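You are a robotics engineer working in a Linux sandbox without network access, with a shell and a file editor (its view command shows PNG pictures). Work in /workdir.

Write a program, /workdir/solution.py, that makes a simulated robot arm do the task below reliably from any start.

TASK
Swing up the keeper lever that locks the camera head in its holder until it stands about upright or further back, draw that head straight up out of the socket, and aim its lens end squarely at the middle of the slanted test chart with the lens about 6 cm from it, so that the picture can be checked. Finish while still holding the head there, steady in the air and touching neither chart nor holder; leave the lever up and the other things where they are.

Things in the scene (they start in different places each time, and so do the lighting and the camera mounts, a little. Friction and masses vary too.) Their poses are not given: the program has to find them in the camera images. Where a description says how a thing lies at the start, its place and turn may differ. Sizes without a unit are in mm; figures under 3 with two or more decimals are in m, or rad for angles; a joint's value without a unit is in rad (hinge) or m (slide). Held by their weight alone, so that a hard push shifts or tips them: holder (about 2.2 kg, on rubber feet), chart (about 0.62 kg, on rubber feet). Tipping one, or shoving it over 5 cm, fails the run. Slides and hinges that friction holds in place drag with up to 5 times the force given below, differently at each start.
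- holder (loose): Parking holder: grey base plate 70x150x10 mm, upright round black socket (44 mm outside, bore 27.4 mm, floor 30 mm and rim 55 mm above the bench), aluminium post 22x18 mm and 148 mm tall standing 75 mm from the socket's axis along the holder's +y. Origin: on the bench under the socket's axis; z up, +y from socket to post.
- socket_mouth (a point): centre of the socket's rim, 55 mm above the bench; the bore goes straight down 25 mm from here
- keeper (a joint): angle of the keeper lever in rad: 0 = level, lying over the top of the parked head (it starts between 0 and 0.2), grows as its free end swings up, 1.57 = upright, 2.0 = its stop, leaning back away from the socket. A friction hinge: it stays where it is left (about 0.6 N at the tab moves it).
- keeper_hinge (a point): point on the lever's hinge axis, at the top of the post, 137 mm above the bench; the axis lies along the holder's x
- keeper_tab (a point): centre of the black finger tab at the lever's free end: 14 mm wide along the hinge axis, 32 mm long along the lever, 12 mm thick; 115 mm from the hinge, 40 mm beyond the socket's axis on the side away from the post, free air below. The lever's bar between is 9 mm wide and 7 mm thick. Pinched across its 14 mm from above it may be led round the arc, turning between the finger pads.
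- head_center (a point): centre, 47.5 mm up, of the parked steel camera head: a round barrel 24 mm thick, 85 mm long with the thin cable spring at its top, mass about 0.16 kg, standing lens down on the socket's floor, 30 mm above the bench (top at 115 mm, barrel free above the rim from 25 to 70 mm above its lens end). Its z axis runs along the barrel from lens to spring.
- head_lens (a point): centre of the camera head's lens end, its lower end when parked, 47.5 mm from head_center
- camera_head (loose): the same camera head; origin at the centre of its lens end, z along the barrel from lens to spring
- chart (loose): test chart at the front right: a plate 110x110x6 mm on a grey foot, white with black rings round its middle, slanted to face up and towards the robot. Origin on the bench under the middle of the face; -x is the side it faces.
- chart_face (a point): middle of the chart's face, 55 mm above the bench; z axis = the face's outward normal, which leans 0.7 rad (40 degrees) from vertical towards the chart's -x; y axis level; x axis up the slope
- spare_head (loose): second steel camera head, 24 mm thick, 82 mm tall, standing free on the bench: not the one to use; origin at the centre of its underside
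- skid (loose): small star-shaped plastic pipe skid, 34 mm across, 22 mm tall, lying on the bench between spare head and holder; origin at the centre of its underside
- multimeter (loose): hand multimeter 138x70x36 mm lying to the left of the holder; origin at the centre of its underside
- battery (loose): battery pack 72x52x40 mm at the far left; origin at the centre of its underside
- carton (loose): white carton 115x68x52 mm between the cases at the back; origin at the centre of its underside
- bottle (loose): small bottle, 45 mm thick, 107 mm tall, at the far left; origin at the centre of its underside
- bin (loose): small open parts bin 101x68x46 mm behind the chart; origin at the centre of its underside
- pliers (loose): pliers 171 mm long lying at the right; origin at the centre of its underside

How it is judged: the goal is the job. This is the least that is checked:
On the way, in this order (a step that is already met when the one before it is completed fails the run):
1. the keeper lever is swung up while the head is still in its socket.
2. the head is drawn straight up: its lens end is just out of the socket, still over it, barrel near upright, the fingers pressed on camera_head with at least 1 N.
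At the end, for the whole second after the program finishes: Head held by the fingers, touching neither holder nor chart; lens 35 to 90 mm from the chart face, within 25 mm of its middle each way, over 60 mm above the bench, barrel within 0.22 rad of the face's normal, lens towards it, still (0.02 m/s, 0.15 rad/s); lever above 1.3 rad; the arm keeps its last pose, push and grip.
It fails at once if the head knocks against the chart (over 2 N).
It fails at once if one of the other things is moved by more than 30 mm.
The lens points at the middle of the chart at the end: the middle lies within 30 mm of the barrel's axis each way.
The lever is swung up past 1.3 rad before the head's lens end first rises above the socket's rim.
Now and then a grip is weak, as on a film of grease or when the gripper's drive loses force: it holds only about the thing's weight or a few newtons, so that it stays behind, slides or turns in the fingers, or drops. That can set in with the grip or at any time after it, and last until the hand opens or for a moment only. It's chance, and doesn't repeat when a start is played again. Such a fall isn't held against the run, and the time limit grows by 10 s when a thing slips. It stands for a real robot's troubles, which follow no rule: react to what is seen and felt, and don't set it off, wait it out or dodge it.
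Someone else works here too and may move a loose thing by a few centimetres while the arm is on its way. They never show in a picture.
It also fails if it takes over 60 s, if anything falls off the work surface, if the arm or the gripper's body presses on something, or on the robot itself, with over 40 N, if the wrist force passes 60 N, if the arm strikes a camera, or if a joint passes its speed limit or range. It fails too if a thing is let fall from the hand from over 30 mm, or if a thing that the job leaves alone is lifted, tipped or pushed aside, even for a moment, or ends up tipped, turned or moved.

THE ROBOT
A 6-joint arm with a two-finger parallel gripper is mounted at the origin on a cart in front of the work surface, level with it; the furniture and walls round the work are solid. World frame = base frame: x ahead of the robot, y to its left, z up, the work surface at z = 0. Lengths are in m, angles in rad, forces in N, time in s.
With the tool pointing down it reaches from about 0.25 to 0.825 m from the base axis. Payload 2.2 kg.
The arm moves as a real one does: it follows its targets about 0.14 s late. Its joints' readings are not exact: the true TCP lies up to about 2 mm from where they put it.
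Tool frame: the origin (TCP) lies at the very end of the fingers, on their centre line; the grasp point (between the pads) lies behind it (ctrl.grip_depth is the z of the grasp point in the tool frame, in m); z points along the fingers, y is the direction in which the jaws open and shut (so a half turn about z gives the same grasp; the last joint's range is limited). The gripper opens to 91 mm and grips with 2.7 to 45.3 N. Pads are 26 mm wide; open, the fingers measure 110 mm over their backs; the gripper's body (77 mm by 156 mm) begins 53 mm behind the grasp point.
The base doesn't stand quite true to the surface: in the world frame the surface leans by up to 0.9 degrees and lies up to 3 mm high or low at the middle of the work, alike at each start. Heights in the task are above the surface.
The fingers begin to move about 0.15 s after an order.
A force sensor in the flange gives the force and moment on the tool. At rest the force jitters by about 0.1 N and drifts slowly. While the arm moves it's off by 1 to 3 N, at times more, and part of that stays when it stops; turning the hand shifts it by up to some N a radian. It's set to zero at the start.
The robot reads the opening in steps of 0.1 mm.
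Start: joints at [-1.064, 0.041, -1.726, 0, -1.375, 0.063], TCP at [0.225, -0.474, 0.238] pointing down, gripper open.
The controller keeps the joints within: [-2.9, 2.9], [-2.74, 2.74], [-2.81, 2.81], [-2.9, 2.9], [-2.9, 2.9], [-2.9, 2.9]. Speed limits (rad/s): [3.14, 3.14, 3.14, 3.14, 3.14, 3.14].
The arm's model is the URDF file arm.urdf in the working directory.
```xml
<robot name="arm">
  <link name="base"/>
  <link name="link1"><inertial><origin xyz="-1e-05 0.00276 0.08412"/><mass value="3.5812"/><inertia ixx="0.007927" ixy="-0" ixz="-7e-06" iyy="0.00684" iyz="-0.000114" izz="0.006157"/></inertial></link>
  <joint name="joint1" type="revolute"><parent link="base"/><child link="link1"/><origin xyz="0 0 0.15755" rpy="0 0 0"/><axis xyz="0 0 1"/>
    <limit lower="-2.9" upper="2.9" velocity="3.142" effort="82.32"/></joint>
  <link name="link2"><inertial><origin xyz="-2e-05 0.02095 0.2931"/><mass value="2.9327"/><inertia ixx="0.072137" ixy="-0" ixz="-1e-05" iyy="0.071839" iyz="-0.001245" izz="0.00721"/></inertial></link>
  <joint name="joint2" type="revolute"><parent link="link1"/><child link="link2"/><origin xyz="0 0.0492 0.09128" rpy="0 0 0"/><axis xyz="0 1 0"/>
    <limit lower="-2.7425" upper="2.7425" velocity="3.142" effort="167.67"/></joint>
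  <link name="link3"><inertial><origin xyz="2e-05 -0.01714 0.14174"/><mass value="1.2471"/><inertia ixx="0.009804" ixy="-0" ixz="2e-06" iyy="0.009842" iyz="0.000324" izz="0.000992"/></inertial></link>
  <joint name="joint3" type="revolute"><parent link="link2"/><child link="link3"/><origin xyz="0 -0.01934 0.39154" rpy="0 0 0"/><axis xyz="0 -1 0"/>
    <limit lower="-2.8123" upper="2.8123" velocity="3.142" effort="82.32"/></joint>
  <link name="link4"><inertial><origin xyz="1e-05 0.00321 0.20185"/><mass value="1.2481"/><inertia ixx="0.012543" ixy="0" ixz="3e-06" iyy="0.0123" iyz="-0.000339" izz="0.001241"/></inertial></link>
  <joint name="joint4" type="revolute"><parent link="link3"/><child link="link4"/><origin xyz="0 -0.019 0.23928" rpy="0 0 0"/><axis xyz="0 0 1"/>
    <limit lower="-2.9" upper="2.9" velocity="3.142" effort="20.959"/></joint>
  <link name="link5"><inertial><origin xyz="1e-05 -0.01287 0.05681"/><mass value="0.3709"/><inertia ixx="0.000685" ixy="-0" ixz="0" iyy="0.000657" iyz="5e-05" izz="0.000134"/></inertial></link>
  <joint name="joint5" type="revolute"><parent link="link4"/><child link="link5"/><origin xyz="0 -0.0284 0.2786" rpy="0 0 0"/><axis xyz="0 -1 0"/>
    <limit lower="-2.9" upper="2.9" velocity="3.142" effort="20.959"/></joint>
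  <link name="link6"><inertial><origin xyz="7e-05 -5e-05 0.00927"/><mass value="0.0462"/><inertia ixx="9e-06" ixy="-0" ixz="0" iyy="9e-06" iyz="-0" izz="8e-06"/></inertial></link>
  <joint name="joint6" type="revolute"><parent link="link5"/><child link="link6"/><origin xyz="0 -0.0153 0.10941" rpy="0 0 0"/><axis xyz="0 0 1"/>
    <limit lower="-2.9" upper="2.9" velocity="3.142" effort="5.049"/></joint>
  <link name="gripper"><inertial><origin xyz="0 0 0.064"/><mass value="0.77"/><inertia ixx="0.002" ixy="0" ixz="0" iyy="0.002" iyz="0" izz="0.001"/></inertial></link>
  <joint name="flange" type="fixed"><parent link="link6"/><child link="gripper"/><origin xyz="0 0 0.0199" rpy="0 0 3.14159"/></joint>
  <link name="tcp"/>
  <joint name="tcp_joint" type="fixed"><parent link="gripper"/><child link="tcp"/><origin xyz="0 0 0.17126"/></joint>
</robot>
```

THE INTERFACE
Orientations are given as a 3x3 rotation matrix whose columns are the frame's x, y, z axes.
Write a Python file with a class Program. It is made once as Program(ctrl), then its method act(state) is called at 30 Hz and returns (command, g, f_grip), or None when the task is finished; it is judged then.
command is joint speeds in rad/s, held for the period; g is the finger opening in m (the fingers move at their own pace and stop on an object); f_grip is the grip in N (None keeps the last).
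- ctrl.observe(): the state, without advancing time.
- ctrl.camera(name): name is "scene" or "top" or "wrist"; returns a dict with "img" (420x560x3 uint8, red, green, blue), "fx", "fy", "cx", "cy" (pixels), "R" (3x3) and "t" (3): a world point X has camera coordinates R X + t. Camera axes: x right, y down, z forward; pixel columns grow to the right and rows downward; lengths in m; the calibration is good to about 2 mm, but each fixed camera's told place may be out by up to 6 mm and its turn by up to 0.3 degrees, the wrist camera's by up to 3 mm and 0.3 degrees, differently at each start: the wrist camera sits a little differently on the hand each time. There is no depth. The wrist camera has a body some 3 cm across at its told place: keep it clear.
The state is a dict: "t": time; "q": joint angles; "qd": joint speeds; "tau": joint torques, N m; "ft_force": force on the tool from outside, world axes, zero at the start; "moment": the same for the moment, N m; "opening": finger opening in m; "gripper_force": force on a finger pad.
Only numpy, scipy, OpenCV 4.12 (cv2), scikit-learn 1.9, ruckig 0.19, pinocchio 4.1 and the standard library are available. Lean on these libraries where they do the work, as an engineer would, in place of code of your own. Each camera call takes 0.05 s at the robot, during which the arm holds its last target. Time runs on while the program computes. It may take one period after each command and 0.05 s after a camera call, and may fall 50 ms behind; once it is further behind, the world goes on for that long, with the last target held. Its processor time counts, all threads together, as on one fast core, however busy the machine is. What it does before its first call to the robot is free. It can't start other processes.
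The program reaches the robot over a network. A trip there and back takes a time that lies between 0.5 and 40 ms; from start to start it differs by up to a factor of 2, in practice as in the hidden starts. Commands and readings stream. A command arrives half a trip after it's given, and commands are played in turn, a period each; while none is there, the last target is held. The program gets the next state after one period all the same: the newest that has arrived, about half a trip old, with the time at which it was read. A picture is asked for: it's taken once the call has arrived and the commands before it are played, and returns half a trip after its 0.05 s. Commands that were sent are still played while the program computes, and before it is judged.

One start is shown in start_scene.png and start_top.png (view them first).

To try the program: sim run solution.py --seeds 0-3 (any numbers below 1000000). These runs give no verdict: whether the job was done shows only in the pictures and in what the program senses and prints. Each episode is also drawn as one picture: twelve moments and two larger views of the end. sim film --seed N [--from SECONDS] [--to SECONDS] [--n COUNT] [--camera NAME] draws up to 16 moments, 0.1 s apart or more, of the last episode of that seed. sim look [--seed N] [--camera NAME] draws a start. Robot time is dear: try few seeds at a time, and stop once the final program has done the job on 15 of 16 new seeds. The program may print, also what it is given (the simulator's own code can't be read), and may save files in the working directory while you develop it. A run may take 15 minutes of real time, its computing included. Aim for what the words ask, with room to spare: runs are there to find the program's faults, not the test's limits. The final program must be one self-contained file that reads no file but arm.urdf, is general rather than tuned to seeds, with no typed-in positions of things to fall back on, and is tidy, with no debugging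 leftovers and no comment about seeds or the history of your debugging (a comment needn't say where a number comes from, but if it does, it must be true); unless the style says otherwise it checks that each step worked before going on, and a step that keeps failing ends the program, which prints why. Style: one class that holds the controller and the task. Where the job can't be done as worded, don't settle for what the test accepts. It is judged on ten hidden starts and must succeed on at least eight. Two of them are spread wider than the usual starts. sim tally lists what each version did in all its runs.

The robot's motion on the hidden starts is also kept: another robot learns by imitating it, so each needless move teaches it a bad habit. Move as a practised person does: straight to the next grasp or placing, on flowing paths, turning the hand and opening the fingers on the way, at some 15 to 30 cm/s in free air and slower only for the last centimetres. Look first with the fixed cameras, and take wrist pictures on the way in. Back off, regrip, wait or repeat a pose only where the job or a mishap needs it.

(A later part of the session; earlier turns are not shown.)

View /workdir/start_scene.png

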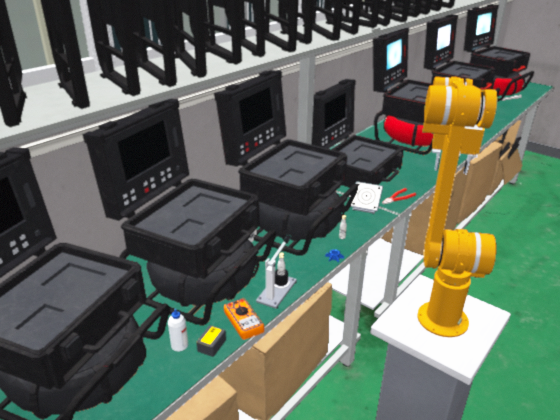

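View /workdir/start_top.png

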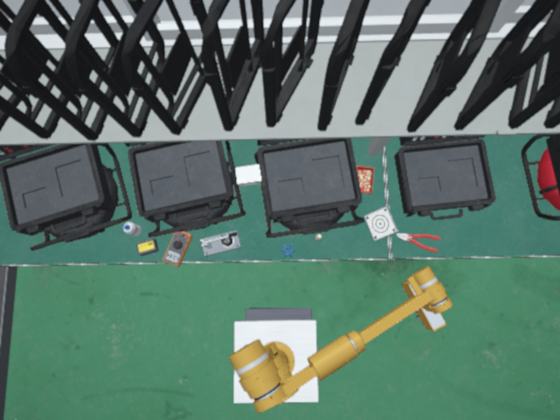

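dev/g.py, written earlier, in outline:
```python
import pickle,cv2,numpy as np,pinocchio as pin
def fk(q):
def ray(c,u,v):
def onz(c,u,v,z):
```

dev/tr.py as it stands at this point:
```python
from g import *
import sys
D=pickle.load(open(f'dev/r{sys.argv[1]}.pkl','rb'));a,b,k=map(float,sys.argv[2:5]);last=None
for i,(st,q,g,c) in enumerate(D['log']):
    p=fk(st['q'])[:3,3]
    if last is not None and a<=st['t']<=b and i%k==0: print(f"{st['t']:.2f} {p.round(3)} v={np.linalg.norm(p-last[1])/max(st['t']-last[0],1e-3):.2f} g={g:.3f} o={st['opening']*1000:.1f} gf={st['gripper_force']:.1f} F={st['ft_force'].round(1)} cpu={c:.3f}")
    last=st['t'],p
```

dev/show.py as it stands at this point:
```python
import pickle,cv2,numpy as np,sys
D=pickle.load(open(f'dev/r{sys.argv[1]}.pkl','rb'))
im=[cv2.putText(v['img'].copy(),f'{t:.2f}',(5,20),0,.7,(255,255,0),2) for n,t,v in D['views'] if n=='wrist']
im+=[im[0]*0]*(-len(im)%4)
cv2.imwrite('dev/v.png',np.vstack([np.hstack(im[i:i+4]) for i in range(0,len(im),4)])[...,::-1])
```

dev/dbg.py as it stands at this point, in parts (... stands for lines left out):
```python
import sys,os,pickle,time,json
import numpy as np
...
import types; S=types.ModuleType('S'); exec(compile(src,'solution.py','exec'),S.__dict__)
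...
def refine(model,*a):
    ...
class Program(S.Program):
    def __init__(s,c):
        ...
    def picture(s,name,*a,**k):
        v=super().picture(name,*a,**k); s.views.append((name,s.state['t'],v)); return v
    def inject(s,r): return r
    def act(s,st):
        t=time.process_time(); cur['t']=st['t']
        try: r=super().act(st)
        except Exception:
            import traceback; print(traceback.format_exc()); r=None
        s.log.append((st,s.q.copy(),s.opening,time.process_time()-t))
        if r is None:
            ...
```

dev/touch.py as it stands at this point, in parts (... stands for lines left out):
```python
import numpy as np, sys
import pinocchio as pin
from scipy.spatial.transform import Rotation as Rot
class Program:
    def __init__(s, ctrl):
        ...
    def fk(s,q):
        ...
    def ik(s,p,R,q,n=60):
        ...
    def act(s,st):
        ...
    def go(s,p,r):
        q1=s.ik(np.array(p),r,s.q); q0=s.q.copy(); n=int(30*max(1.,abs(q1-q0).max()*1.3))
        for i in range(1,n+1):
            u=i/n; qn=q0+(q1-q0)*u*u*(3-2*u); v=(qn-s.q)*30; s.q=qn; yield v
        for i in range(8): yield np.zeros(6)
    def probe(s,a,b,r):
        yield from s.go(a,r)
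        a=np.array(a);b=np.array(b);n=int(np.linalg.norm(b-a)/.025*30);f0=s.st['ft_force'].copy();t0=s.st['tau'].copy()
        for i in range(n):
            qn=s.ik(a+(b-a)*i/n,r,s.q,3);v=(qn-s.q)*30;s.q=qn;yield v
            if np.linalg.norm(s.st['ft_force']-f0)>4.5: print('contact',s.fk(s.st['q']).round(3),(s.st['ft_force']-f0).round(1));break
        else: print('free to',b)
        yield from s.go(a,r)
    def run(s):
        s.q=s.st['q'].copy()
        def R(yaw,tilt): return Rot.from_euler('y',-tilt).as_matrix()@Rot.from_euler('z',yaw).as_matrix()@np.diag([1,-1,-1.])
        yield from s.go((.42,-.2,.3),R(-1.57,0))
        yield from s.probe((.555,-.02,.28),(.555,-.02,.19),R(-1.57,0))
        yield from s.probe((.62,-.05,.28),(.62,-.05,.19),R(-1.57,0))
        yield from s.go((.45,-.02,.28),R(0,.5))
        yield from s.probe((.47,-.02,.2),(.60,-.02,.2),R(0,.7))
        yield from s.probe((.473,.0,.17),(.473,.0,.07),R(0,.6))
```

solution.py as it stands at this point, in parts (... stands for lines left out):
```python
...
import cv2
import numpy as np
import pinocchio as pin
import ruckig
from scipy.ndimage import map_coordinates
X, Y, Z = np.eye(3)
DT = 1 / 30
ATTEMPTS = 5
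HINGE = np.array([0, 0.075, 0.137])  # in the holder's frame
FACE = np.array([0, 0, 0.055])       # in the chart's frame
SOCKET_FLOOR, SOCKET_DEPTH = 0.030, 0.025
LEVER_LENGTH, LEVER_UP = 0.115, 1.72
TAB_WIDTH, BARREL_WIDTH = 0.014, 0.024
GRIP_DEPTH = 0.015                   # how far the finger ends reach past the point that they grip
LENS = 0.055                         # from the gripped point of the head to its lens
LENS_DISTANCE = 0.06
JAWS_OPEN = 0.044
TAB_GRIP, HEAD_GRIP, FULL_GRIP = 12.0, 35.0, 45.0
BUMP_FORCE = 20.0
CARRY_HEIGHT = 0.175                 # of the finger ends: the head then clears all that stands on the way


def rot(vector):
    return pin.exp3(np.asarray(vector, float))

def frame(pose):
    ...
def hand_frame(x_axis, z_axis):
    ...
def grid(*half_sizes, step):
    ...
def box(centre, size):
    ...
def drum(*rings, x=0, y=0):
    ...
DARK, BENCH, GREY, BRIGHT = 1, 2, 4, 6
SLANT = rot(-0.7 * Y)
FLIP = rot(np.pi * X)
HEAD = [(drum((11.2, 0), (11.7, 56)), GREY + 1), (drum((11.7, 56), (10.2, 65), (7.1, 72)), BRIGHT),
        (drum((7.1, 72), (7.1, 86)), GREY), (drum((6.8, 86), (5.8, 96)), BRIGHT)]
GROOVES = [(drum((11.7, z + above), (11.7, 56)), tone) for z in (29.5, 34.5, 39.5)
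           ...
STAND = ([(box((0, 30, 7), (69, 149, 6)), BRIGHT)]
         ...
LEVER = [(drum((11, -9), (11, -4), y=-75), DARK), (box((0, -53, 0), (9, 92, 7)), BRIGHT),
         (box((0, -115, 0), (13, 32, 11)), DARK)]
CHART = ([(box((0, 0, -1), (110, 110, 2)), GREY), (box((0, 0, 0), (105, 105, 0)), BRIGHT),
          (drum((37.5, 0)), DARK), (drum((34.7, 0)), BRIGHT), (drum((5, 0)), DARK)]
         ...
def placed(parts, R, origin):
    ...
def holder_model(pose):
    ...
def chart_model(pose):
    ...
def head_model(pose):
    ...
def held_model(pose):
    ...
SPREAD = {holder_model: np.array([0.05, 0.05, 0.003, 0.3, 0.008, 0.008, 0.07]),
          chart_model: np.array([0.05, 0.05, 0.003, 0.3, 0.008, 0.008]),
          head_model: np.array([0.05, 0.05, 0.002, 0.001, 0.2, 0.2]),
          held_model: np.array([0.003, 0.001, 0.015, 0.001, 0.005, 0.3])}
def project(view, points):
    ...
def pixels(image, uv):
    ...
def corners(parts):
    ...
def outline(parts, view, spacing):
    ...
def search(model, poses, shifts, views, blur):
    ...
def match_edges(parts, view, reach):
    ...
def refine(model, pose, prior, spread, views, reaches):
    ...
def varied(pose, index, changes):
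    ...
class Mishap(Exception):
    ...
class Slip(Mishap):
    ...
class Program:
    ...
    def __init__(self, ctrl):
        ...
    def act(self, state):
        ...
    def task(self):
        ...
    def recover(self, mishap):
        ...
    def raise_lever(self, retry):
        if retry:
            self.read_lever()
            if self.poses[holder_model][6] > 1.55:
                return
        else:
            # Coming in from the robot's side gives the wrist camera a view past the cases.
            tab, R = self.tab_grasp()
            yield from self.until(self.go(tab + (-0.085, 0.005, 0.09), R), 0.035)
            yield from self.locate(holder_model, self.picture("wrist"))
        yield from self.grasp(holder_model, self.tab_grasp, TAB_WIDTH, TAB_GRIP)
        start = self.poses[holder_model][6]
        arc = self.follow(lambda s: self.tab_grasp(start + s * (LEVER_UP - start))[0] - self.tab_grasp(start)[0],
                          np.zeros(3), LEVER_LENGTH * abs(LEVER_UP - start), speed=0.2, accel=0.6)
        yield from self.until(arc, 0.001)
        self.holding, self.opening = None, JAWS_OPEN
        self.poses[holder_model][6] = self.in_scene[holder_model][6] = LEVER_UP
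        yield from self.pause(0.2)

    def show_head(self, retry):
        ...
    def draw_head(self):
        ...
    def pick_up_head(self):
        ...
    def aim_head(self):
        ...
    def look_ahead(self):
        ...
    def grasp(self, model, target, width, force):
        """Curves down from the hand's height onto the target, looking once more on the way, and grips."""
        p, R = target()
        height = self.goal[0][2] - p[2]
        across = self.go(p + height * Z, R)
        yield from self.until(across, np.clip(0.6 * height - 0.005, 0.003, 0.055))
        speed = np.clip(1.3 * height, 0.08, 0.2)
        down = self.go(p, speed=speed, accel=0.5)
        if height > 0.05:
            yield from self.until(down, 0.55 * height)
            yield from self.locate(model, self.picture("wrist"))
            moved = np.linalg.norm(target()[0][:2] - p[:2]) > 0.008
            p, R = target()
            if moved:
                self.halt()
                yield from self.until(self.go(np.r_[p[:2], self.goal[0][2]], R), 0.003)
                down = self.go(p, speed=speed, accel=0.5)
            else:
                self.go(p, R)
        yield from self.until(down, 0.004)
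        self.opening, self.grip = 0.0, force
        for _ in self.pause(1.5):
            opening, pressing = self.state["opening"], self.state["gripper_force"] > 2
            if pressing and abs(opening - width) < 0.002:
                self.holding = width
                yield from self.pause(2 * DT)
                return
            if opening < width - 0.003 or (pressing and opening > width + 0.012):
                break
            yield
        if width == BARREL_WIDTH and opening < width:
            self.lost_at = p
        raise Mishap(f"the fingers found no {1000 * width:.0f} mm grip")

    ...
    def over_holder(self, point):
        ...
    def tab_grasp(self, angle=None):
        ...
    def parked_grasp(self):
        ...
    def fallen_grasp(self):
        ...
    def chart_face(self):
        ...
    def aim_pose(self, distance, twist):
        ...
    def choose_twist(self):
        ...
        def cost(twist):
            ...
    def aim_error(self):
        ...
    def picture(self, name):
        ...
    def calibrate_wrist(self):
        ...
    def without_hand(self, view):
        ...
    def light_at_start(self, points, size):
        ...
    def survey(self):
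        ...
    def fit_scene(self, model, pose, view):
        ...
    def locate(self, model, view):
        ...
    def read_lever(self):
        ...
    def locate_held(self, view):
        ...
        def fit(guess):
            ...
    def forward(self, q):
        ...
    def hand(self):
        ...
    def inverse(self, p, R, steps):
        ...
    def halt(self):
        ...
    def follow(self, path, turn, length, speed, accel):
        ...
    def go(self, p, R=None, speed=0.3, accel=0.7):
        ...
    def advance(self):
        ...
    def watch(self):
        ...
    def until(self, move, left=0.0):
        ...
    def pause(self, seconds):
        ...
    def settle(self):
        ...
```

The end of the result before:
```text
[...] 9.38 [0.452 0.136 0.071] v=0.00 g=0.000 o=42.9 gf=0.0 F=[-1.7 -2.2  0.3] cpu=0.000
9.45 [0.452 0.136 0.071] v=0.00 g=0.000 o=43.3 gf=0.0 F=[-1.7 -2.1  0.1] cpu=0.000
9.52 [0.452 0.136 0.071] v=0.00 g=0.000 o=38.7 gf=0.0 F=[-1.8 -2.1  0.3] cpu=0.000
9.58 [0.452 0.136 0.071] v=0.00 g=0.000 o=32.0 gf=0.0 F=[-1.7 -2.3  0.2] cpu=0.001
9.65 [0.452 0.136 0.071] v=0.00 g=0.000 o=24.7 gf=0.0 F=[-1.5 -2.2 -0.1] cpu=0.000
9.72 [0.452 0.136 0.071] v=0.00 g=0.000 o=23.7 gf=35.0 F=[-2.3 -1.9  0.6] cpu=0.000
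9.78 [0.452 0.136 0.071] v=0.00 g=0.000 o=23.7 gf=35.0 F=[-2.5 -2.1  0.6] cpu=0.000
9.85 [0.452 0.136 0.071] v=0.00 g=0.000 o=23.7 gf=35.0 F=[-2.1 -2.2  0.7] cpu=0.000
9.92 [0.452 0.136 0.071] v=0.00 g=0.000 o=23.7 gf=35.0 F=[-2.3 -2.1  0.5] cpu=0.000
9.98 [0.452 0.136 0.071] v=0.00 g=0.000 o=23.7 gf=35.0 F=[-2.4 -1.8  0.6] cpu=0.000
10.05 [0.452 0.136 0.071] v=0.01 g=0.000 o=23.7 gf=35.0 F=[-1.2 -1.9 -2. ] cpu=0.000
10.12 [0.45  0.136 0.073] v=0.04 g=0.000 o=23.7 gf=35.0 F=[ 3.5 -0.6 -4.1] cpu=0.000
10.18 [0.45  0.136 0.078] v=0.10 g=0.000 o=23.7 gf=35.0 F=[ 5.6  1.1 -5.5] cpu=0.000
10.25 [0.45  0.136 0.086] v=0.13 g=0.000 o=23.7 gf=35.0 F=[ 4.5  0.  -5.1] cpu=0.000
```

```bash
cd /workdir; cat > dev/id.py <<'E'
from g import *
from scipy.optimize import least_squares
for r in (12,13,14,15):
    L=pickle.load(open(f'dev/r{r}.pkl','rb'))['log'][1:]
    t=np.array([l[0]['t'] for l in L]);q=np.array([l[0]['q'] for l in L]);qd=np.array([l[0]['qd'] for l in L]);c=np.array([l[1] for l in L])
    # commands end one period before the next state
    tc=np.ravel(np.c_[t[1:]-1/30-1e-4,t[1:]]);cc=np.ravel(np.stack([np.r_[c[:1],c[:-2]],c[:-1]],1)).reshape(-1,6)
    out=[]
    for j in range(6):
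        def res(p): return np.interp(t-p[0],tc,cc[:,j])-q[:,j]-p[1]*qd[:,j]-p[2]*np.tanh(qd[:,j]/.01)-p[3]
        s=least_squares(res,[.05,.08,0,0],loss='soft_l1',f_scale=.001);out.append(np.r_[s.x,np.median(abs(s.fun))])
    print(r);print(np.array(out))
    if r==12:
        for i in range(len(t)):
            if 4.3<t[i]<5.4 or 8.2<t[i]<9.2: print(f'{t[i]:.2f}',(c[i-2]-q[i]-.075*qd[i])[[0,1,2,4]]*1000,qd[i][[1,2,4]],(fk(q[i])-fk(c[i]))[:3,3]*1000)
E
python3 dev/id.py
```

```text
12
[[ 0.0756  0.0551  0.001   0.0005  0.0007]
 [ 0.1377 -0.0078  0.0021  0.0017  0.0016]
 [ 0.1291  0.0047  0.0032  0.0001  0.0014]
 [ 0.0574  0.0752 -0.0004  0.0001  0.0005]
 [ 0.1104  0.0238  0.0014  0.0003  0.0015]
 [ 0.0492  0.0815  0.0004 -0.0001  0.0003]]
4.31 [-0.0331  2.3276 -2.5115  4.2457] [ 0.1144 -0.1224  0.2137] [ 0.853   0.0722 16.2306]
4.34 [ 0.0229  1.8437 -2.0045  3.5152] [ 0.1063 -0.1099  0.1986] [ 0.6482  0.0362 13.8179]
4.38 [ 0.0738  1.2036 -1.5994  2.8736] [ 0.097  -0.0946  0.1765] [ 0.4663  0.0024 11.2604]
4.41 [ 0.0603  0.6867 -1.3     2.1736] [ 0.084  -0.0776  0.151 ] [ 0.3289 -0.0263  8.764 ]
4.44 [ 0.3064  0.3761 -0.8948  1.4005] [ 0.0676 -0.0628  0.1252] [ 0.2253 -0.0402  6.4888]
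4.47 [ 0.2228  0.2112 -0.7264  0.944 ] [ 0.0507 -0.047   0.0965] [ 0.1728 -0.0515  4.5764]
4.51 [ 0.16    0.2268 -0.8686  0.405 ] [ 0.0342 -0.0303  0.0728] [ 0.1679 -0.0574  3.1116]
4.54 [ 0.1958  0.0919 -0.7624 -0.0148] [ 0.0235 -0.0207  0.0528] [ 0.2159 -0.0492  2.1243]
4.58 [ 0.0128  0.1102 -1.0636  0.0562] [ 0.0149 -0.0095  0.0329] [ 0.295  -0.0354  1.5215]
4.61 [ 0.0212  0.4633 -1.0053 -0.2159] [ 0.006  -0.0066  0.0237] [ 0.4057 -0.0198  1.2151]
4.64 [ 0.035   0.7824 -1.1706 -0.3138] [ 0.0002 -0.0028  0.0167] [ 0.5167 -0.0057  1.0946]
4.67 [ 0.0064  0.9611 -1.2233 -0.1583] [-0.0024 -0.0018  0.0093] [0.6262 0.0107 1.0815]
4.71 [-0.1627  0.7851 -1.0923 -0.2701] [ 0.0001 -0.0036  0.0074] [0.7049 0.0172 1.0857]
4.74 [ 0.052   0.7348 -1.2291 -0.0921] [ 0.0007 -0.0017  0.0031] [0.7448 0.0265 1.0819]
4.78 [ 0.1887  0.7869 -1.3753 -0.0994] [0.     0.0002 0.002 ] [0.7735 0.0268 1.0846]
4.81 [ 0.1428  0.7875  0.18   -4.3263] [ 0.0007 -0.0152  0.068 ] [ 0.359  -0.0086  0.9197]
4.84 [-0.1377  0.4802  0.4666  0.5281] [ 0.0052 -0.0123  0.0035] [ 0.1051 -0.0281  0.6961]
4.88 [-0.3883  0.8343  0.4663  0.2866] [ 0.     -0.0064  0.0043] [-0.0725 -0.031   0.4416]
4.91 [-0.0082  0.6866 -0.0169  0.5728] [ 0.0019  0.0012 -0.0003] [-0.1061 -0.0238  0.2335]
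4.94 [ 0.2658  0.7304 -0.0543  0.4554] [0.001  0.002  0.0009] [-0.1106 -0.0468 -0.1862]
4.97 [-0.1585  0.7658  0.3993 -0.2235] [-0.0016 -0.0021  0.0058] [-0.1129 -0.0936 -1.0113]
5.01 [ 0.077   0.4982  0.6552 -0.3235] [-0.0037 -0.0005 -0.0039] [-0.1025 -0.189  -2.3525]
5.04 [ 0.2118 -0.6405  1.3371 -2.3135] [0.0002 0.0008 0.0014] [-0.1165 -0.3559 -4.3566]
5.08 [ 0.4687 -1.9059  2.6635 -4.8129] [-0.0013 -0.0002 -0.0004] [-0.1124 -0.6373 -7.0048]
5.11 [ 0.6087 -3.9186  4.6884 -9.0016] [-0.0012 -0.0021  0.0034] [ -0.1098  -1.0732 -10.3108]
5.14 [  0.9218  -6.7406   6.8997 -10.1674] [ 0.001   0.0018 -0.0422] [ -0.265   -1.729  -14.2513]
5.17 [  1.8877  -9.0463  10.4132 -15.4897] [-0.0103 -0.0028 -0.0394] [ -0.6205  -2.684  -18.76  ]
5.21 [  2.8733  -9.6615  13.2195 -19.2133] [-0.0412  0.0111 -0.0692] [ -0.9819  -3.9926 -23.4191]
5.24 [  4.4533  -9.7669  13.4578 -12.9049] [-0.0722  0.056  -0.2119] [ -1.5546  -5.7211 -27.5135]
5.28 [  5.7451  -9.1521  12.2961 -10.6182] [-0.1028  0.1075 -0.2675] [ -2.2767  -7.7019 -30.4902]
5.31 [  6.4088  -8.1045  10.6834 -10.6764] [-0.1287  0.1531 -0.2883] [ -2.4627  -9.8289 -32.2894]
5.34 [  7.5348  -6.6855   9.0804 -10.7054] [-0.1492  0.1883 -0.3081] [ -2.164  -11.9541 -32.9857]
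5.38 [  8.1231  -5.5061   8.04   -10.0137] [-0.1573  0.2085 -0.3303] [ -1.6597 -13.9658 -32.766 ]
8.21 [-0.1778  2.1999 -1.5139  2.7975] [ 0.1393 -0.0717  0.2012] [ 0.5074  0.3848 12.7495]
8.24 [-0.2215  1.805  -1.3915  2.2103] [ 0.1162 -0.0576  0.1683] [ 0.4506  0.3717 10.0744]
8.28 [-0.2937  1.3634 -1.0144  1.4067] [ 0.0935 -0.0479  0.1386] [0.4066 0.3554 7.6369]
8.31 [-0.2975  0.7063 -0.749   0.8819] [ 0.0758 -0.0384  0.1076] [0.3886 0.349  5.5699]
8.34 [-0.3252  0.5948 -0.9565  0.409 ] [ 0.0541 -0.0249  0.0805] [0.3948 0.3509 3.9421]
8.38 [-0.1554  0.4151 -0.9227 -0.1946] [ 0.0382 -0.0171  0.061 ] [0.4293 0.3578 2.7933]
8.41 [-0.3842  0.6921 -1.2204 -0.1592] [ 0.0214 -0.0076  0.0396] [0.4959 0.3709 2.0526]
8.44 [-0.3011  0.8536 -1.3365 -0.2001] [ 0.0115 -0.003   0.0258] [0.5883 0.3894 1.6309]
8.47 [-0.3899  0.9294 -1.2725 -0.1215] [ 0.0065 -0.0024  0.0154] [0.6833 0.4103 1.419 ]
8.51 [-0.43    1.0272 -1.5023  1.7234] [ 0.0035  0.0011 -0.015 ] [0.7696 0.432  1.3318]
8.54 [-0.4299  2.5436  0.4242  5.4586] [-0.0163 -0.0236 -0.0549] [0.5079 0.4044 1.3125]
8.57 [ 0.0477  2.0489 -0.145   1.1277] [-0.0076 -0.0107  0.0071] [0.219  0.3868 1.219 ]
8.61 [-0.2243  1.5114 -0.8066  1.5707] [-0.0002 -0.0011  0.0012] [0.195  0.3702 1.1889]
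8.64 [-0.2546  1.5616 -0.9819  1.8515] [-0.0007  0.0012 -0.0025] [0.1924 0.3755 1.0626]
8.68 [-0.3857  1.5544 -1.0989  1.6071] [-0.001   0.0029  0.0003] [0.1921 0.3754 0.7105]
8.71 [-0.5238  1.2788 -0.8863  1.2878] [0.0004 0.0011 0.0012] [0.1936 0.3791 0.0259]
8.74 [-0.3698  0.7501 -0.5349  0.8831] [ 0.0013 -0.0006 -0.0025] [ 0.1886  0.3821 -1.1078]
8.78 [-0.4372 -0.1048  0.016  -0.4378] [ 0.0007 -0.0023 -0.0025] [ 0.1895  0.3829 -2.7724]
8.81 [-0.3208 -1.5262  0.5747 -2.525 ] [ 0.0002 -0.0003 -0.0037] [ 0.1844  0.388  -4.9897]
8.84 [-0.3084 -3.8272  1.4195 -5.221 ] [ 0.0018  0.002  -0.0066] [ 0.1109  0.3799 -7.7597]
8.88 [-0.4583 -6.4664  2.9119 -9.0425] [-0.0014  0.0008 -0.0088] [  0.0345   0.3721 -11.0825]
8.91 [ -0.197   -8.937    5.4421 -14.0359] [-0.0124 -0.0069 -0.0103] [ -0.0767   0.3554 -14.8924]
8.94 [ -0.174  -10.6892   6.825  -14.3211] [-0.0355  0.0059 -0.077 ] [ -0.3371   0.2283 -18.9312]
8.97 [  0.2646 -10.8776  10.1934 -10.0922] [-0.073  -0.0034 -0.1772] [ -1.2528  -0.0168 -22.7065]
9.01 [ -0.5641  -9.7679  12.3031 -19.4338] [-0.1187  0.008  -0.0998] [ -2.1161  -0.1539 -26.0379]
9.04 [ -0.1156  -9.6911  11.3017 -17.6315] [-0.1402  0.0544 -0.186 ] [ -2.1955  -0.1917 -28.5042]
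9.07 [ -0.1706  -8.5081   9.1264 -13.6031] [-0.1661  0.0998 -0.2673] [ -2.2071  -0.1585 -29.7632]
9.11 [ -0.2005  -7.4431   8.4    -11.9181] [-0.183   0.1164 -0.2993] [ -2.1199  -0.1369 -30.2243]
9.14 [ -0.1934  -6.9663   8.6835 -11.4963] [-0.1881  0.1184 -0.3086] [ -2.067   -0.1208 -30.4226]
9.18 [-0.1845 -6.3841  8.1198 -6.8252] [-0.1906  0.1301 -0.3639] [ -2.1299  -0.1278 -30.3887]
13
[[ 0.077   0.0544  0.001   0.0006  0.0007]
 [ 0.1376 -0.0052  0.0015  0.0016  0.0014]
 [ 0.1216  0.0172  0.003   0.0004  0.0017]
 [ 0.0582  0.0751 -0.0003  0.      0.0004]
 [ 0.1119  0.0225  0.0017  0.0002  0.0016]
 [ 0.0489  0.082   0.0002  0.      0.0003]]
14
[[ 0.0666  0.0651  0.0003  0.0005  0.0006]
 [ 0.134  -0.0019  0.002   0.0022  0.0017]
 [ 0.1278  0.0057  0.0032  0.0007  0.0014]
 [ 0.0622  0.0716  0.0007  0.0006  0.0006]
 [ 0.1309  0.0001  0.0031 -0.0003  0.0014]
 [ 0.0483  0.0826  0.0001 -0.0001  0.0003]]
15
[[ 0.0642  0.0667  0.0013  0.0008  0.0007]
 [ 0.1279  0.0019  0.0025  0.0018  0.0015]
 [ 0.1115  0.0219  0.0052  0.0014  0.0016]
 [ 0.059   0.0761  0.0003  0.0003  0.0003]
 [ 0.1428 -0.0057  0.0022 -0.0003  0.0011]
 [ 0.0482  0.0821  0.0007  0.0001  0.0003]]
```

```bash
cd /workdir; python3 - <<'E'
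s=open('solution.py').read()
s=s.replace("BUMP_FORCE = 20.0","BUMP_FORCE = 25.0")
s=s.replace("        yield from self.until(down, 0.004)\n","        yield from self.until(down, 0.01)\n")
s=s.replace("                self.holding = width\n                yield from self.pause(2 * DT)\n","                self.holding = width\n")
s=s.replace("        yield from self.pause(0.2)\n","        yield from self.pause(0.1)\n")
open('solution.py','w').write(s)
E
cat > dev/mk.py <<'E'
import sys
base=open('dev/dbg.py').read()
F={}
F['drop']='''
    def inject(s,r):
        st=s.state
        if not hasattr(s,'t0') and s.holding==S.BARREL_WIDTH and s.hand()[0][1]<ARG: s.t0=st['t']; print('INJECT drop at',s.hand()[0])
        if hasattr(s,'t0') and st['t']<s.t0+.4: return r[0],.03,r[2]
        return r
    def act(s,st):
        if hasattr(s,'t0') and s.t0+.3<st['t']<s.t0+.4: st=dict(st,opening=.01)
        return super().act(st)
'''
F['lever']='''
    def inject(s,r):
        st=s.state
        if not hasattr(s,'t0') and s.holding==S.TAB_WIDTH and s.hand()[0][2]>ARG: s.t0=st['t']; print('INJECT lever slip',st['t'])
        if hasattr(s,'t0') and st['t']<s.t0+.25: return r[0],.017,r[2]
        return r
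    def parked_grasp(s):
        p,R=super().parked_grasp(); R2=R@S.rot(.3*S.Y*TILT)
        return p-.015*R[:,2]+.015*R2[:,2]+.012*S.Z,R2
    def draw_head(s):
        yield from s.grasp(S.holder_model, s.parked_grasp, S.BARREL_WIDTH, S.HEAD_GRIP)
        s.poses[S.held_model]=np.zeros(6)
        yield from s.until(s.go(s.goal[0]+.1*S.Z,speed=.16),.04)
'''
F['moved']='''
    def inject(s,r):
        if not hasattr(s,'t0') and s.state['t']>ARG:
            s.t0=1; print('INJECT wrong holder pose')
            s.poses[S.holder_model][:2]+=SHIFT; s.in_scene[S.holder_model][:2]+=SHIFT
            if s.moves: s.go(s.goal[0]+np.r_[SHIFT,0])
        return r
'''
name,kind=sys.argv[1:3]
open(f'dev/{name}.py','w').write(base+'\n'+'\n'.join(sys.argv[3:])+'\nclass Program(Program):'+F[kind])
E
python3 dev/mk.py a drop ARG=-0.03; python3 dev/mk.py b drop ARG=-0.22;  python3 dev/mk.py c lever ARG=0.15 TILT=-1; python3 dev/mk.py d moved ARG=3.0 'SHIFT=np.array([-.022,.012])'
sim run dev/a.py --seeds 6-7 | grep -v '  0.00 '; sim run dev/b.py --seeds 12-13| grep -v '  0.00 '; sim run dev/c.py --seeds 4| grep -v '  0.00 '; sim run dev/d.py --seeds 10| grep -v '  0.00 '
```

```text
seed 6: ran (22.78 s, 1.1 s of it while the program computed)
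  peaks (forces smoothed over 0.04 s; joint_speed as a share of its limit): {'wrist_N': 8.15, 'joint_speed': 0.68}
  printed:
      2.85 holder_model n=1 [ 0.4462  0.1123 -0.0005 -0.0751  0.0035  0.0067  0.1321] 0.87 146
      2.88 holder_model n=1 [ 0.4597  0.1062 -0.0005 -0.074   0.0033  0.0068  0.1423] 0.95 95
      3.95 holder_model n=1 [ 0.4445  0.111   0.0001 -0.0787  0.0006  0.0048  0.1351] 0.87 290
      7.30 holder_model n=1 [ 0.4444  0.11    0.0013 -0.0788  0.0032  0.0055  1.72  ] 0.85 277
    INJECT drop at [ 0.4501 -0.039   0.1768]
    10.2 s, show_head: it slipped from the fingers
      12.80 head_model n=1 [ 0.4049 -0.1757  0.0132  0.      1.5703 -0.231 ] 0.89 66
      15.75 head_model n=1 [ 0.4053 -0.1727  0.0131  0.      1.5038 -0.2251] 0.85 80
    17.9 s, show_head: the chart cannot be reached with this grip
    18.8 s, show_head: the chart cannot be reached with this grip
    19.6 s, show_head: the chart cannot be reached with this grip
    20.5 s, show_head: the chart cannot be reached with this grip
    Stopped: show_head failed 5 times.
    log 16 [-0.33 -0.2  -1.66  0.   -1.67  1.39]
seed 7: stopped at 18.64 s: the arm or the gripper's body pressed on something with over 40 N (gripper body/arm wrist3 on case_grey_1_c12) (18.64 s, 1.23 s of it while the program computed)
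  peaks (forces smoothed over 0.04 s; joint_speed as a share of its limit): {'wrist_N': 40.07, 'joint_speed': 0.66}
  printed:
      2.88 holder_model n=1 [ 0.5108  0.0794 -0.0015 -0.1658  0.0047  0.006   0.1539] 0.71 131
      3.97 holder_model n=1 [ 0.509   0.0802 -0.0028 -0.1685  0.0019  0.0084  0.1462] 0.66 220
      7.32 holder_model n=1 [ 0.5091  0.0777 -0.0002 -0.1657  0.0059  0.0086  1.72  ] 0.82 266
    8.8 s, show_head: it slipped from the fingers
    INJECT drop at [ 0.5008 -0.0352  0.1766]
    12.3 s, show_head: it slipped from the fingers
      14.98 head_model n=1 [ 0.4411 -0.2089  0.0117  0.     -1.4617  0.3286] 0.89 66
      18.03 head_model n=1 [ 0.442  -0.2028  0.0113  0.     -1.5779  0.3754] 0.83 78
    18.6 s, show_head: the hand ran into something
seed 6 drawn, picture: /workdir/pics/film_25_6.png
seed 7 drawn, picture: /workdir/pics/film_25_7.png
2 run
seed 12: ran (24.67 s, 1.17 s of it while the program computed)
  peaks (forces smoothed over 0.04 s; joint_speed as a share of its limit): {'wrist_N': 8.12, 'joint_speed': 0.7}
  printed:
      3.08 holder_model n=1 [ 0.4576  0.1782  0.001  -0.1483  0.0035  0.0052  0.1238] 0.88 138
      4.14 holder_model n=1 [ 0.4562  0.1781 -0.0002 -0.1512  0.0005  0.0042  0.1286] 0.88 294
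      7.53 holder_model n=1 [ 0.4558  0.1774  0.0005 -0.1514  0.0027  0.0047  1.7197] 0.87 281
    INJECT drop at [ 0.4925 -0.2228  0.1773]
      11.14 chart_model n=1 [ 0.5452 -0.4543 -0.0043 -1.2515  0.0005 -0.0022] 0.79 395
      11.18 chart_model n=1 [ 0.4922 -0.485  -0.0042 -1.3302  0.0004 -0.0025] 0.42 16
      11.27 held_model n=1 [-0.0013 -0.0005 -0.0035  0.     -0.0011 -0.0093] 0.95 159
    11.3 s, show_head: it slipped from the fingers
      14.10 head_model n=1 [ 0.5022 -0.3764  0.0122 -0.      1.6727  0.3516] 0.86 61
      16.88 head_model n=1 [ 0.5008 -0.3705  0.0119  0.      1.4796  0.275 ] 0.86 78
      21.47 chart_model n=1 [ 0.4852 -0.5143 -0.0043 -1.4015  0.0005 -0.0022] 0.00 0
      21.50 chart_model n=1 [ 0.5477 -0.4739 -0.0042 -1.2225  0.0004 -0.0021] 0.76 29
      21.58 held_model n=1 [ 0.     -0.0005 -0.0062 -0.      0.0015  1.5848] 0.88 194
      22.27 chart_model n=1 [ 0.5407 -0.5032 -0.0043 -1.2939  0.0005 -0.0022] 0.00 0
      22.31 chart_model n=1 [ 0.5481 -0.4743 -0.0042 -1.1836  0.0003 -0.0024] 0.72 28
      22.39 held_model n=1 [ 0.0005 -0.0004 -0.0056  0.      0.0019  1.5807] 0.88 195
      23.14 chart_model n=1 [ 0.5407 -0.5032 -0.0043 -1.2939  0.0005 -0.0022] 0.00 0
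      23.18 chart_model n=1 [ 0.5484 -0.4739 -0.0042 -1.1911  0.0003 -0.0025] 0.74 29
      23.26 held_model n=1 [ 0.0006 -0.0004 -0.0054 -0.      0.0026  1.5775] 0.90 200
    Done: lens 61 mm from the chart, 1 mm off its middle, 0.00 rad off square.
    log 18 [-0.85  0.94 -0.93  0.79 -1.89 -2.59]
seed 13: ran (23.18 s, 1.2 s of it while the program computed)
  peaks (forces smoothed over 0.04 s; joint_speed as a share of its limit): {'wrist_N': 8.99, 'joint_speed': 0.7}; upsets: ['chart was moved 32 mm at 11.8 s']
  printed:
      2.88 holder_model n=1 [ 0.4493  0.124  -0.0033 -0.0987  0.0021  0.0056  0.1649] 0.90 137
      2.92 holder_model n=1 [ 0.4523  0.1091 -0.0032 -0.1016  0.0018  0.0061  0.1706] 0.88 92
      4.02 holder_model n=1 [ 0.4467  0.1218 -0.0003 -0.0989 -0.0005  0.0087  0.1531] 0.88 292
      7.38 holder_model n=1 [ 0.4466  0.1209  0.0014 -0.1003  0.0017  0.0094  1.72  ] 0.88 284
    8.7 s, show_head: the grip went weak, so the head was set back
    INJECT drop at [ 0.4583 -0.2263  0.1785]
      11.93 chart_model n=1 [ 0.4472 -0.4791 -0.0051 -1.3731  0.0002 -0.0001] 0.83 293
      11.96 chart_model n=1 [ 0.4529 -0.4946 -0.0048 -1.3604  0.     -0.0004] 1.00 39
      12.04 held_model n=1 [-0.002  -0.0005 -0.0033  0.     -0.0003 -0.0156] 0.98 160
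    12.1 s, show_head: it slipped from the fingers
      14.91 head_model n=1 [ 0.4495 -0.1589  0.0564 -0.      0.0075 -0.002 ] 0.98 52
      17.29 head_model n=1 [ 0.4496 -0.1583  0.0566 -0.     -0.0011 -0.0306] 0.45 28
      20.07 chart_model n=1 [ 0.4433 -0.4824 -0.0042 -1.377  -0.0011  0.0025] 0.78 418
      20.11 held_model n=1 [-0.004  -0.0005 -0.0057 -0.      0.0031 -0.0248] 0.81 134
      20.11 held_model n=1 [-0.0053 -0.0007 -0.0048 -0.      0.0007  0.0333] 0.88 134
      20.11 held_model n=1 [-0.0052 -0.0007 -0.0047 -0.      0.0007  0.0337] 0.90 137
      20.11 held_model n=1 [-0.005  -0.0005 -0.0023 -0.     -0.0018  0.0837] 0.62 93
      20.86 chart_model n=1 [ 0.4455 -0.479  -0.0025 -1.3754 -0.0015  0.0019] 0.79 360
      20.89 held_model n=1 [-0.0065 -0.0009 -0.007  -0.      0.0011  0.0206] 0.90 131
      21.74 chart_model n=1 [ 0.4452 -0.478  -0.0009 -1.3734 -0.0019  0.001 ] 0.80 391
      21.77 held_model n=1 [-0.0071 -0.001  -0.008  -0.      0.0018  0.0158] 0.89 133
    Done: lens 57 mm from the chart, 1 mm off its middle, 0.00 rad off square.
    log 17 [-0.47  0.03 -2.17 -0.93 -0.67 -0.  ]
seed 12 drawn, picture: /workdir/pics/film_27_12.png
seed 13 drawn, picture: /workdir/pics/film_27_13.png
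2 run
seed 4: ran (16.59 s, 0.94 s of it while the program computed)
  peaks (forces smoothed over 0.04 s; joint_speed as a share of its limit): {'wrist_N': 9.6, 'joint_speed': 0.68}
  printed:
      2.88 holder_model n=1 [ 0.4564  0.0724  0.0024 -0.187   0.003   0.0052  0.1448] 0.80 159
      3.98 holder_model n=1 [ 0.4555  0.0723  0.001  -0.1842 -0.0011  0.0055  0.1493] 0.79 262
    INJECT lever slip 5.2083
    5.7 s, raise_lever: it slipped from the fingers
      6.28 holder_model n=1 [ 0.4537  0.0697  0.0059 -0.1768 -0.0001  0.0034  0.5591] 0.93 99
      10.41 holder_model n=1 [ 0.4553  0.0729  0.0005 -0.1858  0.0009  0.0055  1.7161] 0.77 312
      13.53 chart_model n=1 [ 0.5375 -0.4316 -0.0062 -0.966  -0.0001  0.0014] 0.86 424
      13.57 chart_model n=1 [ 0.5231 -0.4267 -0.0064 -0.9875 -0.0001  0.0013] 0.50 19
      13.65 held_model n=1 [-0.0032 -0.0004 -0.0066 -0.     -0.0011 -0.0713] 0.24 41
      13.65 held_model n=1 [ 0.0039 -0.0004 -0.0135  0.     -0.0028 -0.3152] 0.97 189
      13.65 held_model n=1 [ 0.0039 -0.0004 -0.0136  0.     -0.0026 -0.316 ] 0.95 186
      13.65 held_model n=1 [ 0.0039 -0.0004 -0.0135  0.     -0.0029 -0.3164] 0.96 189
      14.33 chart_model n=1 [ 0.5388 -0.4276 -0.0047 -0.9656  0.0003  0.0034] 0.82 406
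      14.37 held_model n=1 [ 0.0042 -0.0004 -0.0128  0.     -0.0047 -0.31  ] 0.95 187
      15.16 chart_model n=1 [ 0.538  -0.426  -0.0034 -0.9678 -0.0012  0.0048] 0.82 502
      15.19 held_model n=1 [ 0.0043 -0.0004 -0.0127  0.     -0.006  -0.3091] 0.98 192
    Done: lens 59 mm from the chart, 2 mm off its middle, 0.00 rad off square.
    log 19 [-0.62 -0.04 -2.14  0.26 -0.35  1.42]
seed 4 drawn, picture: /workdir/pics/film_28_4.png
1 run
seed 10: ran (21.02 s, 0.45 s of it while the program computed)
  peaks (forces smoothed over 0.04 s; joint_speed as a share of its limit): {'wrist_N': 24.91, 'joint_speed': 0.31}
  printed:
      2.83 holder_model n=1 [ 0.5442  0.0827 -0.0005  0.0133  0.0021  0.0012  0.0542] 0.64 166
    INJECT wrong holder pose
      3.91 holder_model n=1 [ 0.5231  0.1427 -0.0009  0.1153  0.0022  0.0028  0.0503] 0.10 27
      3.94 holder_model n=1 [ 0.5457  0.0784 -0.0004  0.0238  0.0021  0.0017  0.0648] 0.76 74
      7.42 holder_model n=1 [ 0.5427  0.0828 -0.0006  0.0156  0.0015  0.0035  1.72  ] 0.22 72
      7.45 holder_model n=1 [ 0.5459  0.0782 -0.0006  0.0243  0.0027  0.0013  1.6909] 0.81 79
    8.3 s, show_head: the hand ran into something
      10.08 holder_model n=1 [ 0.5506  0.0714 -0.0005  0.0118  0.0021  0.0012  1.72  ] 0.02 8
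      10.12 holder_model n=1 [ 0.5466  0.0785 -0.0006  0.0336  0.0026  0.0014  1.6959] 0.75 74
    10.8 s, show_head: the hand ran into something
      12.62 holder_model n=1 [ 0.5482  0.0722 -0.0005  0.0312  0.0021  0.0012  1.72  ] 0.02 7
      12.66 holder_model n=1 [ 0.5464  0.0785 -0.0006  0.0327  0.0026  0.0014  1.6972] 0.75 74
    13.3 s, show_head: the hand ran into something
      15.16 holder_model n=1 [ 0.5487  0.0723 -0.0005  0.0355  0.0021  0.0012  1.72  ] 0.02 7
      15.19 holder_model n=1 [ 0.5466  0.0784 -0.0006  0.0344  0.0027  0.0014  1.6967] 0.75 75
    15.9 s, show_head: the hand ran into something
      17.70 holder_model n=1 [ 0.5525  0.0717 -0.0005  0.004   0.0021  0.0012  1.72  ] 0.02 7
      17.73 holder_model n=1 [ 0.5463  0.0785 -0.0006  0.0312  0.0027  0.0014  1.6972] 0.75 74
    18.4 s, show_head: the hand ran into something
    Stopped: show_head failed 5 times.
    log 20 [ 0.2   0.18 -1.77  0.   -1.19  1.76]
seed 10 drawn, picture: /workdir/pics/film_29_10.png
1 run
```

```bash
cd /workdir; python3 - <<'E'
s=open('dev/touch.py').read()
s=s[:s.index("        yield from s.go((.42,-.2,.3)")].replace('/.025*30','/.05*30').replace('>4.5','>6').replace("print('contact',","print('from',a,'contact',").replace("max(1.,abs","max(.6,abs")
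open('dev/touch2.py','w').write(s+'''        r=R(-1.57,0)
        yield from s.go((.4,-.3,.175),r)
        for y,z in((-.28,.175),(-.2,.175),(-.1,.175),(-.04,.175),(-.04,.12),(-.1,.12),(-.2,.12),(-.28,.12)):
            yield from s.probe((.43,y,z),(.6,y,z),r)
''')
open('dev/touch3.py','w').write(s+'''        r=R(-1.57,0)
        yield from s.go((.42,0,.2),r)
        for y,z in((.0,.065),(.04,.065),(.08,.065)):
            yield from s.probe((.45,y,z),(.61,y,z),r)
        yield from s.go((.5,.08,.2),r)
        yield from s.probe((.55,.12,.2),(.55,.12,.065),r)
        yield from s.probe((.56,.2,.2),(.56,.2,.065),r)
        yield from s.go((.45,.05,.25),r)
        r=R(0,.9)
        yield from s.go((.44,-.1,.2),r)
        for y,z in((-.1,.14),(-.2,.14),(-.27,.14),(-.27,.17)):
            yield from s.probe((.46,y,z),(.6,y,z),r)
''')
E
sim run dev/touch2.py --seeds 8; sim run dev/touch3.py --seeds 8; python3 dev/tr.py 20 7.9 8.6 1; python3 dev/show.py 17
```

View /workdir/dev/v.png

```text
seed 8: ran (37.17 s)
  peaks (forces smoothed over 0.04 s; joint_speed as a share of its limit): {'wrist_N': 26.2, 'joint_speed': 0.36}
  printed:
    free to [ 0.6   -0.28   0.175]
    free to [ 0.6   -0.2    0.175]
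    free to [ 0.6   -0.1    0.175]
    free to [ 0.6   -0.04   0.175]
    from [ 0.43 -0.04  0.12] contact [ 0.509 -0.04   0.121] [-8.6  0.6  6.1]
    from [ 0.43 -0.1   0.12] contact [ 0.486 -0.1    0.121] [-11.    0.5   6.1]
    from [ 0.43 -0.2   0.12] contact [ 0.494 -0.2    0.121] [-8.1 -2.5  4. ]
    from [ 0.43 -0.28  0.12] contact [ 0.554 -0.28   0.121] [-9.4 -2.5  3.9]
seed 8 drawn, picture: /workdir/pics/film_30_8.png
1 run
seed 8: stopped at 30.66 s: the force at the wrist passed 60 N (30.66 s)
  peaks (forces smoothed over 0.04 s; joint_speed as a share of its limit): {'wrist_N': 65.14, 'joint_speed': 0.37}
  printed:
    from [0.45  0.    0.065] contact [0.541 0.    0.066] [-9.4  0.4  3.2]
    free to [0.61  0.04  0.065]
    free to [0.61  0.08  0.065]
    free to [0.55  0.12  0.065]
    from [0.56 0.2  0.2 ] contact [0.561 0.2   0.132] [-4.7 -1.  18. ]
    from [ 0.46 -0.1   0.14] contact [ 0.504 -0.1    0.141] [-17.3  -1.1   5.5]
seed 8 drawn, picture: /workdir/pics/film_31_8.png
1 run
7.90 [0.547 0.081 0.097] v=0.16 g=0.000 o=44.0 gf=0.0 F=[ 0.2  0.6 -0.6] cpu=0.000
7.93 [0.547 0.081 0.092] v=0.15 g=0.000 o=44.0 gf=0.0 F=[0.3 0.  0.3] cpu=0.000
7.97 [0.547 0.081 0.087] v=0.13 g=0.000 o=44.0 gf=0.0 F=[ 0.  -0.2  0.3] cpu=0.000
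8.00 [0.547 0.081 0.083] v=0.12 g=0.000 o=44.0 gf=0.0 F=[-0.1  0.1 -0.2] cpu=0.000
8.03 [0.547 0.081 0.08 ] v=0.10 g=0.000 o=44.0 gf=0.0 F=[ 0.2  0.5 -0.1] cpu=0.000
8.07 [0.547 0.081 0.077] v=0.08 g=0.000 o=43.5 gf=0.0 F=[ 0.4  0.5 -0.2] cpu=0.000
8.10 [0.547 0.081 0.075] v=0.07 g=0.000 o=41.5 gf=0.0 F=[0.2 1.4 0.2] cpu=0.000
8.13 [0.547 0.081 0.073] v=0.05 g=0.000 o=38.7 gf=0.0 F=[0.  1.4 0.2] cpu=0.000
8.17 [0.547 0.081 0.072] v=0.03 g=0.000 o=35.5 gf=0.0 F=[0.3 1.4 0.5] cpu=0.000
8.20 [0.547 0.081 0.072] v=0.02 g=0.000 o=32.0 gf=0.0 F=[0.1 1.3 0.5] cpu=0.000
8.23 [0.547 0.081 0.071] v=0.01 g=0.000 o=28.4 gf=2.1 F=[-1.7  1.5  4.3] cpu=0.000
8.27 [0.546 0.08  0.071] v=0.03 g=0.044 o=24.8 gf=9.8 F=[-18.1   1.8  19.8] cpu=0.000
8.30 [0.545 0.08  0.071] v=0.02 g=0.044 o=23.8 gf=34.9 F=[-14.5   2.4  20. ] cpu=0.000
8.33 [0.545 0.08  0.071] v=0.00 g=0.044 o=23.8 gf=34.9 F=[-15.2   2.4  20.7] cpu=0.000
8.37 [0.545 0.08  0.071] v=0.00 g=0.044 o=23.8 gf=34.9 F=[-14.9   2.1  20.6] cpu=0.000
8.40 [0.545 0.08  0.071] v=0.00 g=0.044 o=23.8 gf=34.9 F=[-13.5   2.4  19.7] cpu=0.000
8.43 [0.545 0.08  0.071] v=0.00 g=0.044 o=24.3 gf=6.4 F=[-10.1   2.1  15.1] cpu=0.000
8.47 [0.545 0.08  0.071] v=0.01 g=0.044 o=26.3 gf=0.3 F=[-0.3  0.8 -0.5] cpu=0.000
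8.50 [0.546 0.08  0.071] v=0.02 g=0.044 o=29.1 gf=0.0 F=[1.2 0.9 0.6] cpu=0.000
8.53 [0.546 0.08  0.071] v=0.00 g=0.044 o=32.4 gf=0.0 F=[-0.3  0.7 -0.3] cpu=0.000
8.57 [0.546 0.08  0.071] v=0.00 g=0.044 o=35.8 gf=0.0 F=[0.5 0.9 0.5] cpu=0.000
8.60 [0.546 0.08  0.071] v=0.00 g=0.044 o=39.4 gf=0.0 F=[0.1 0.9 0.1] cpu=0.000
```

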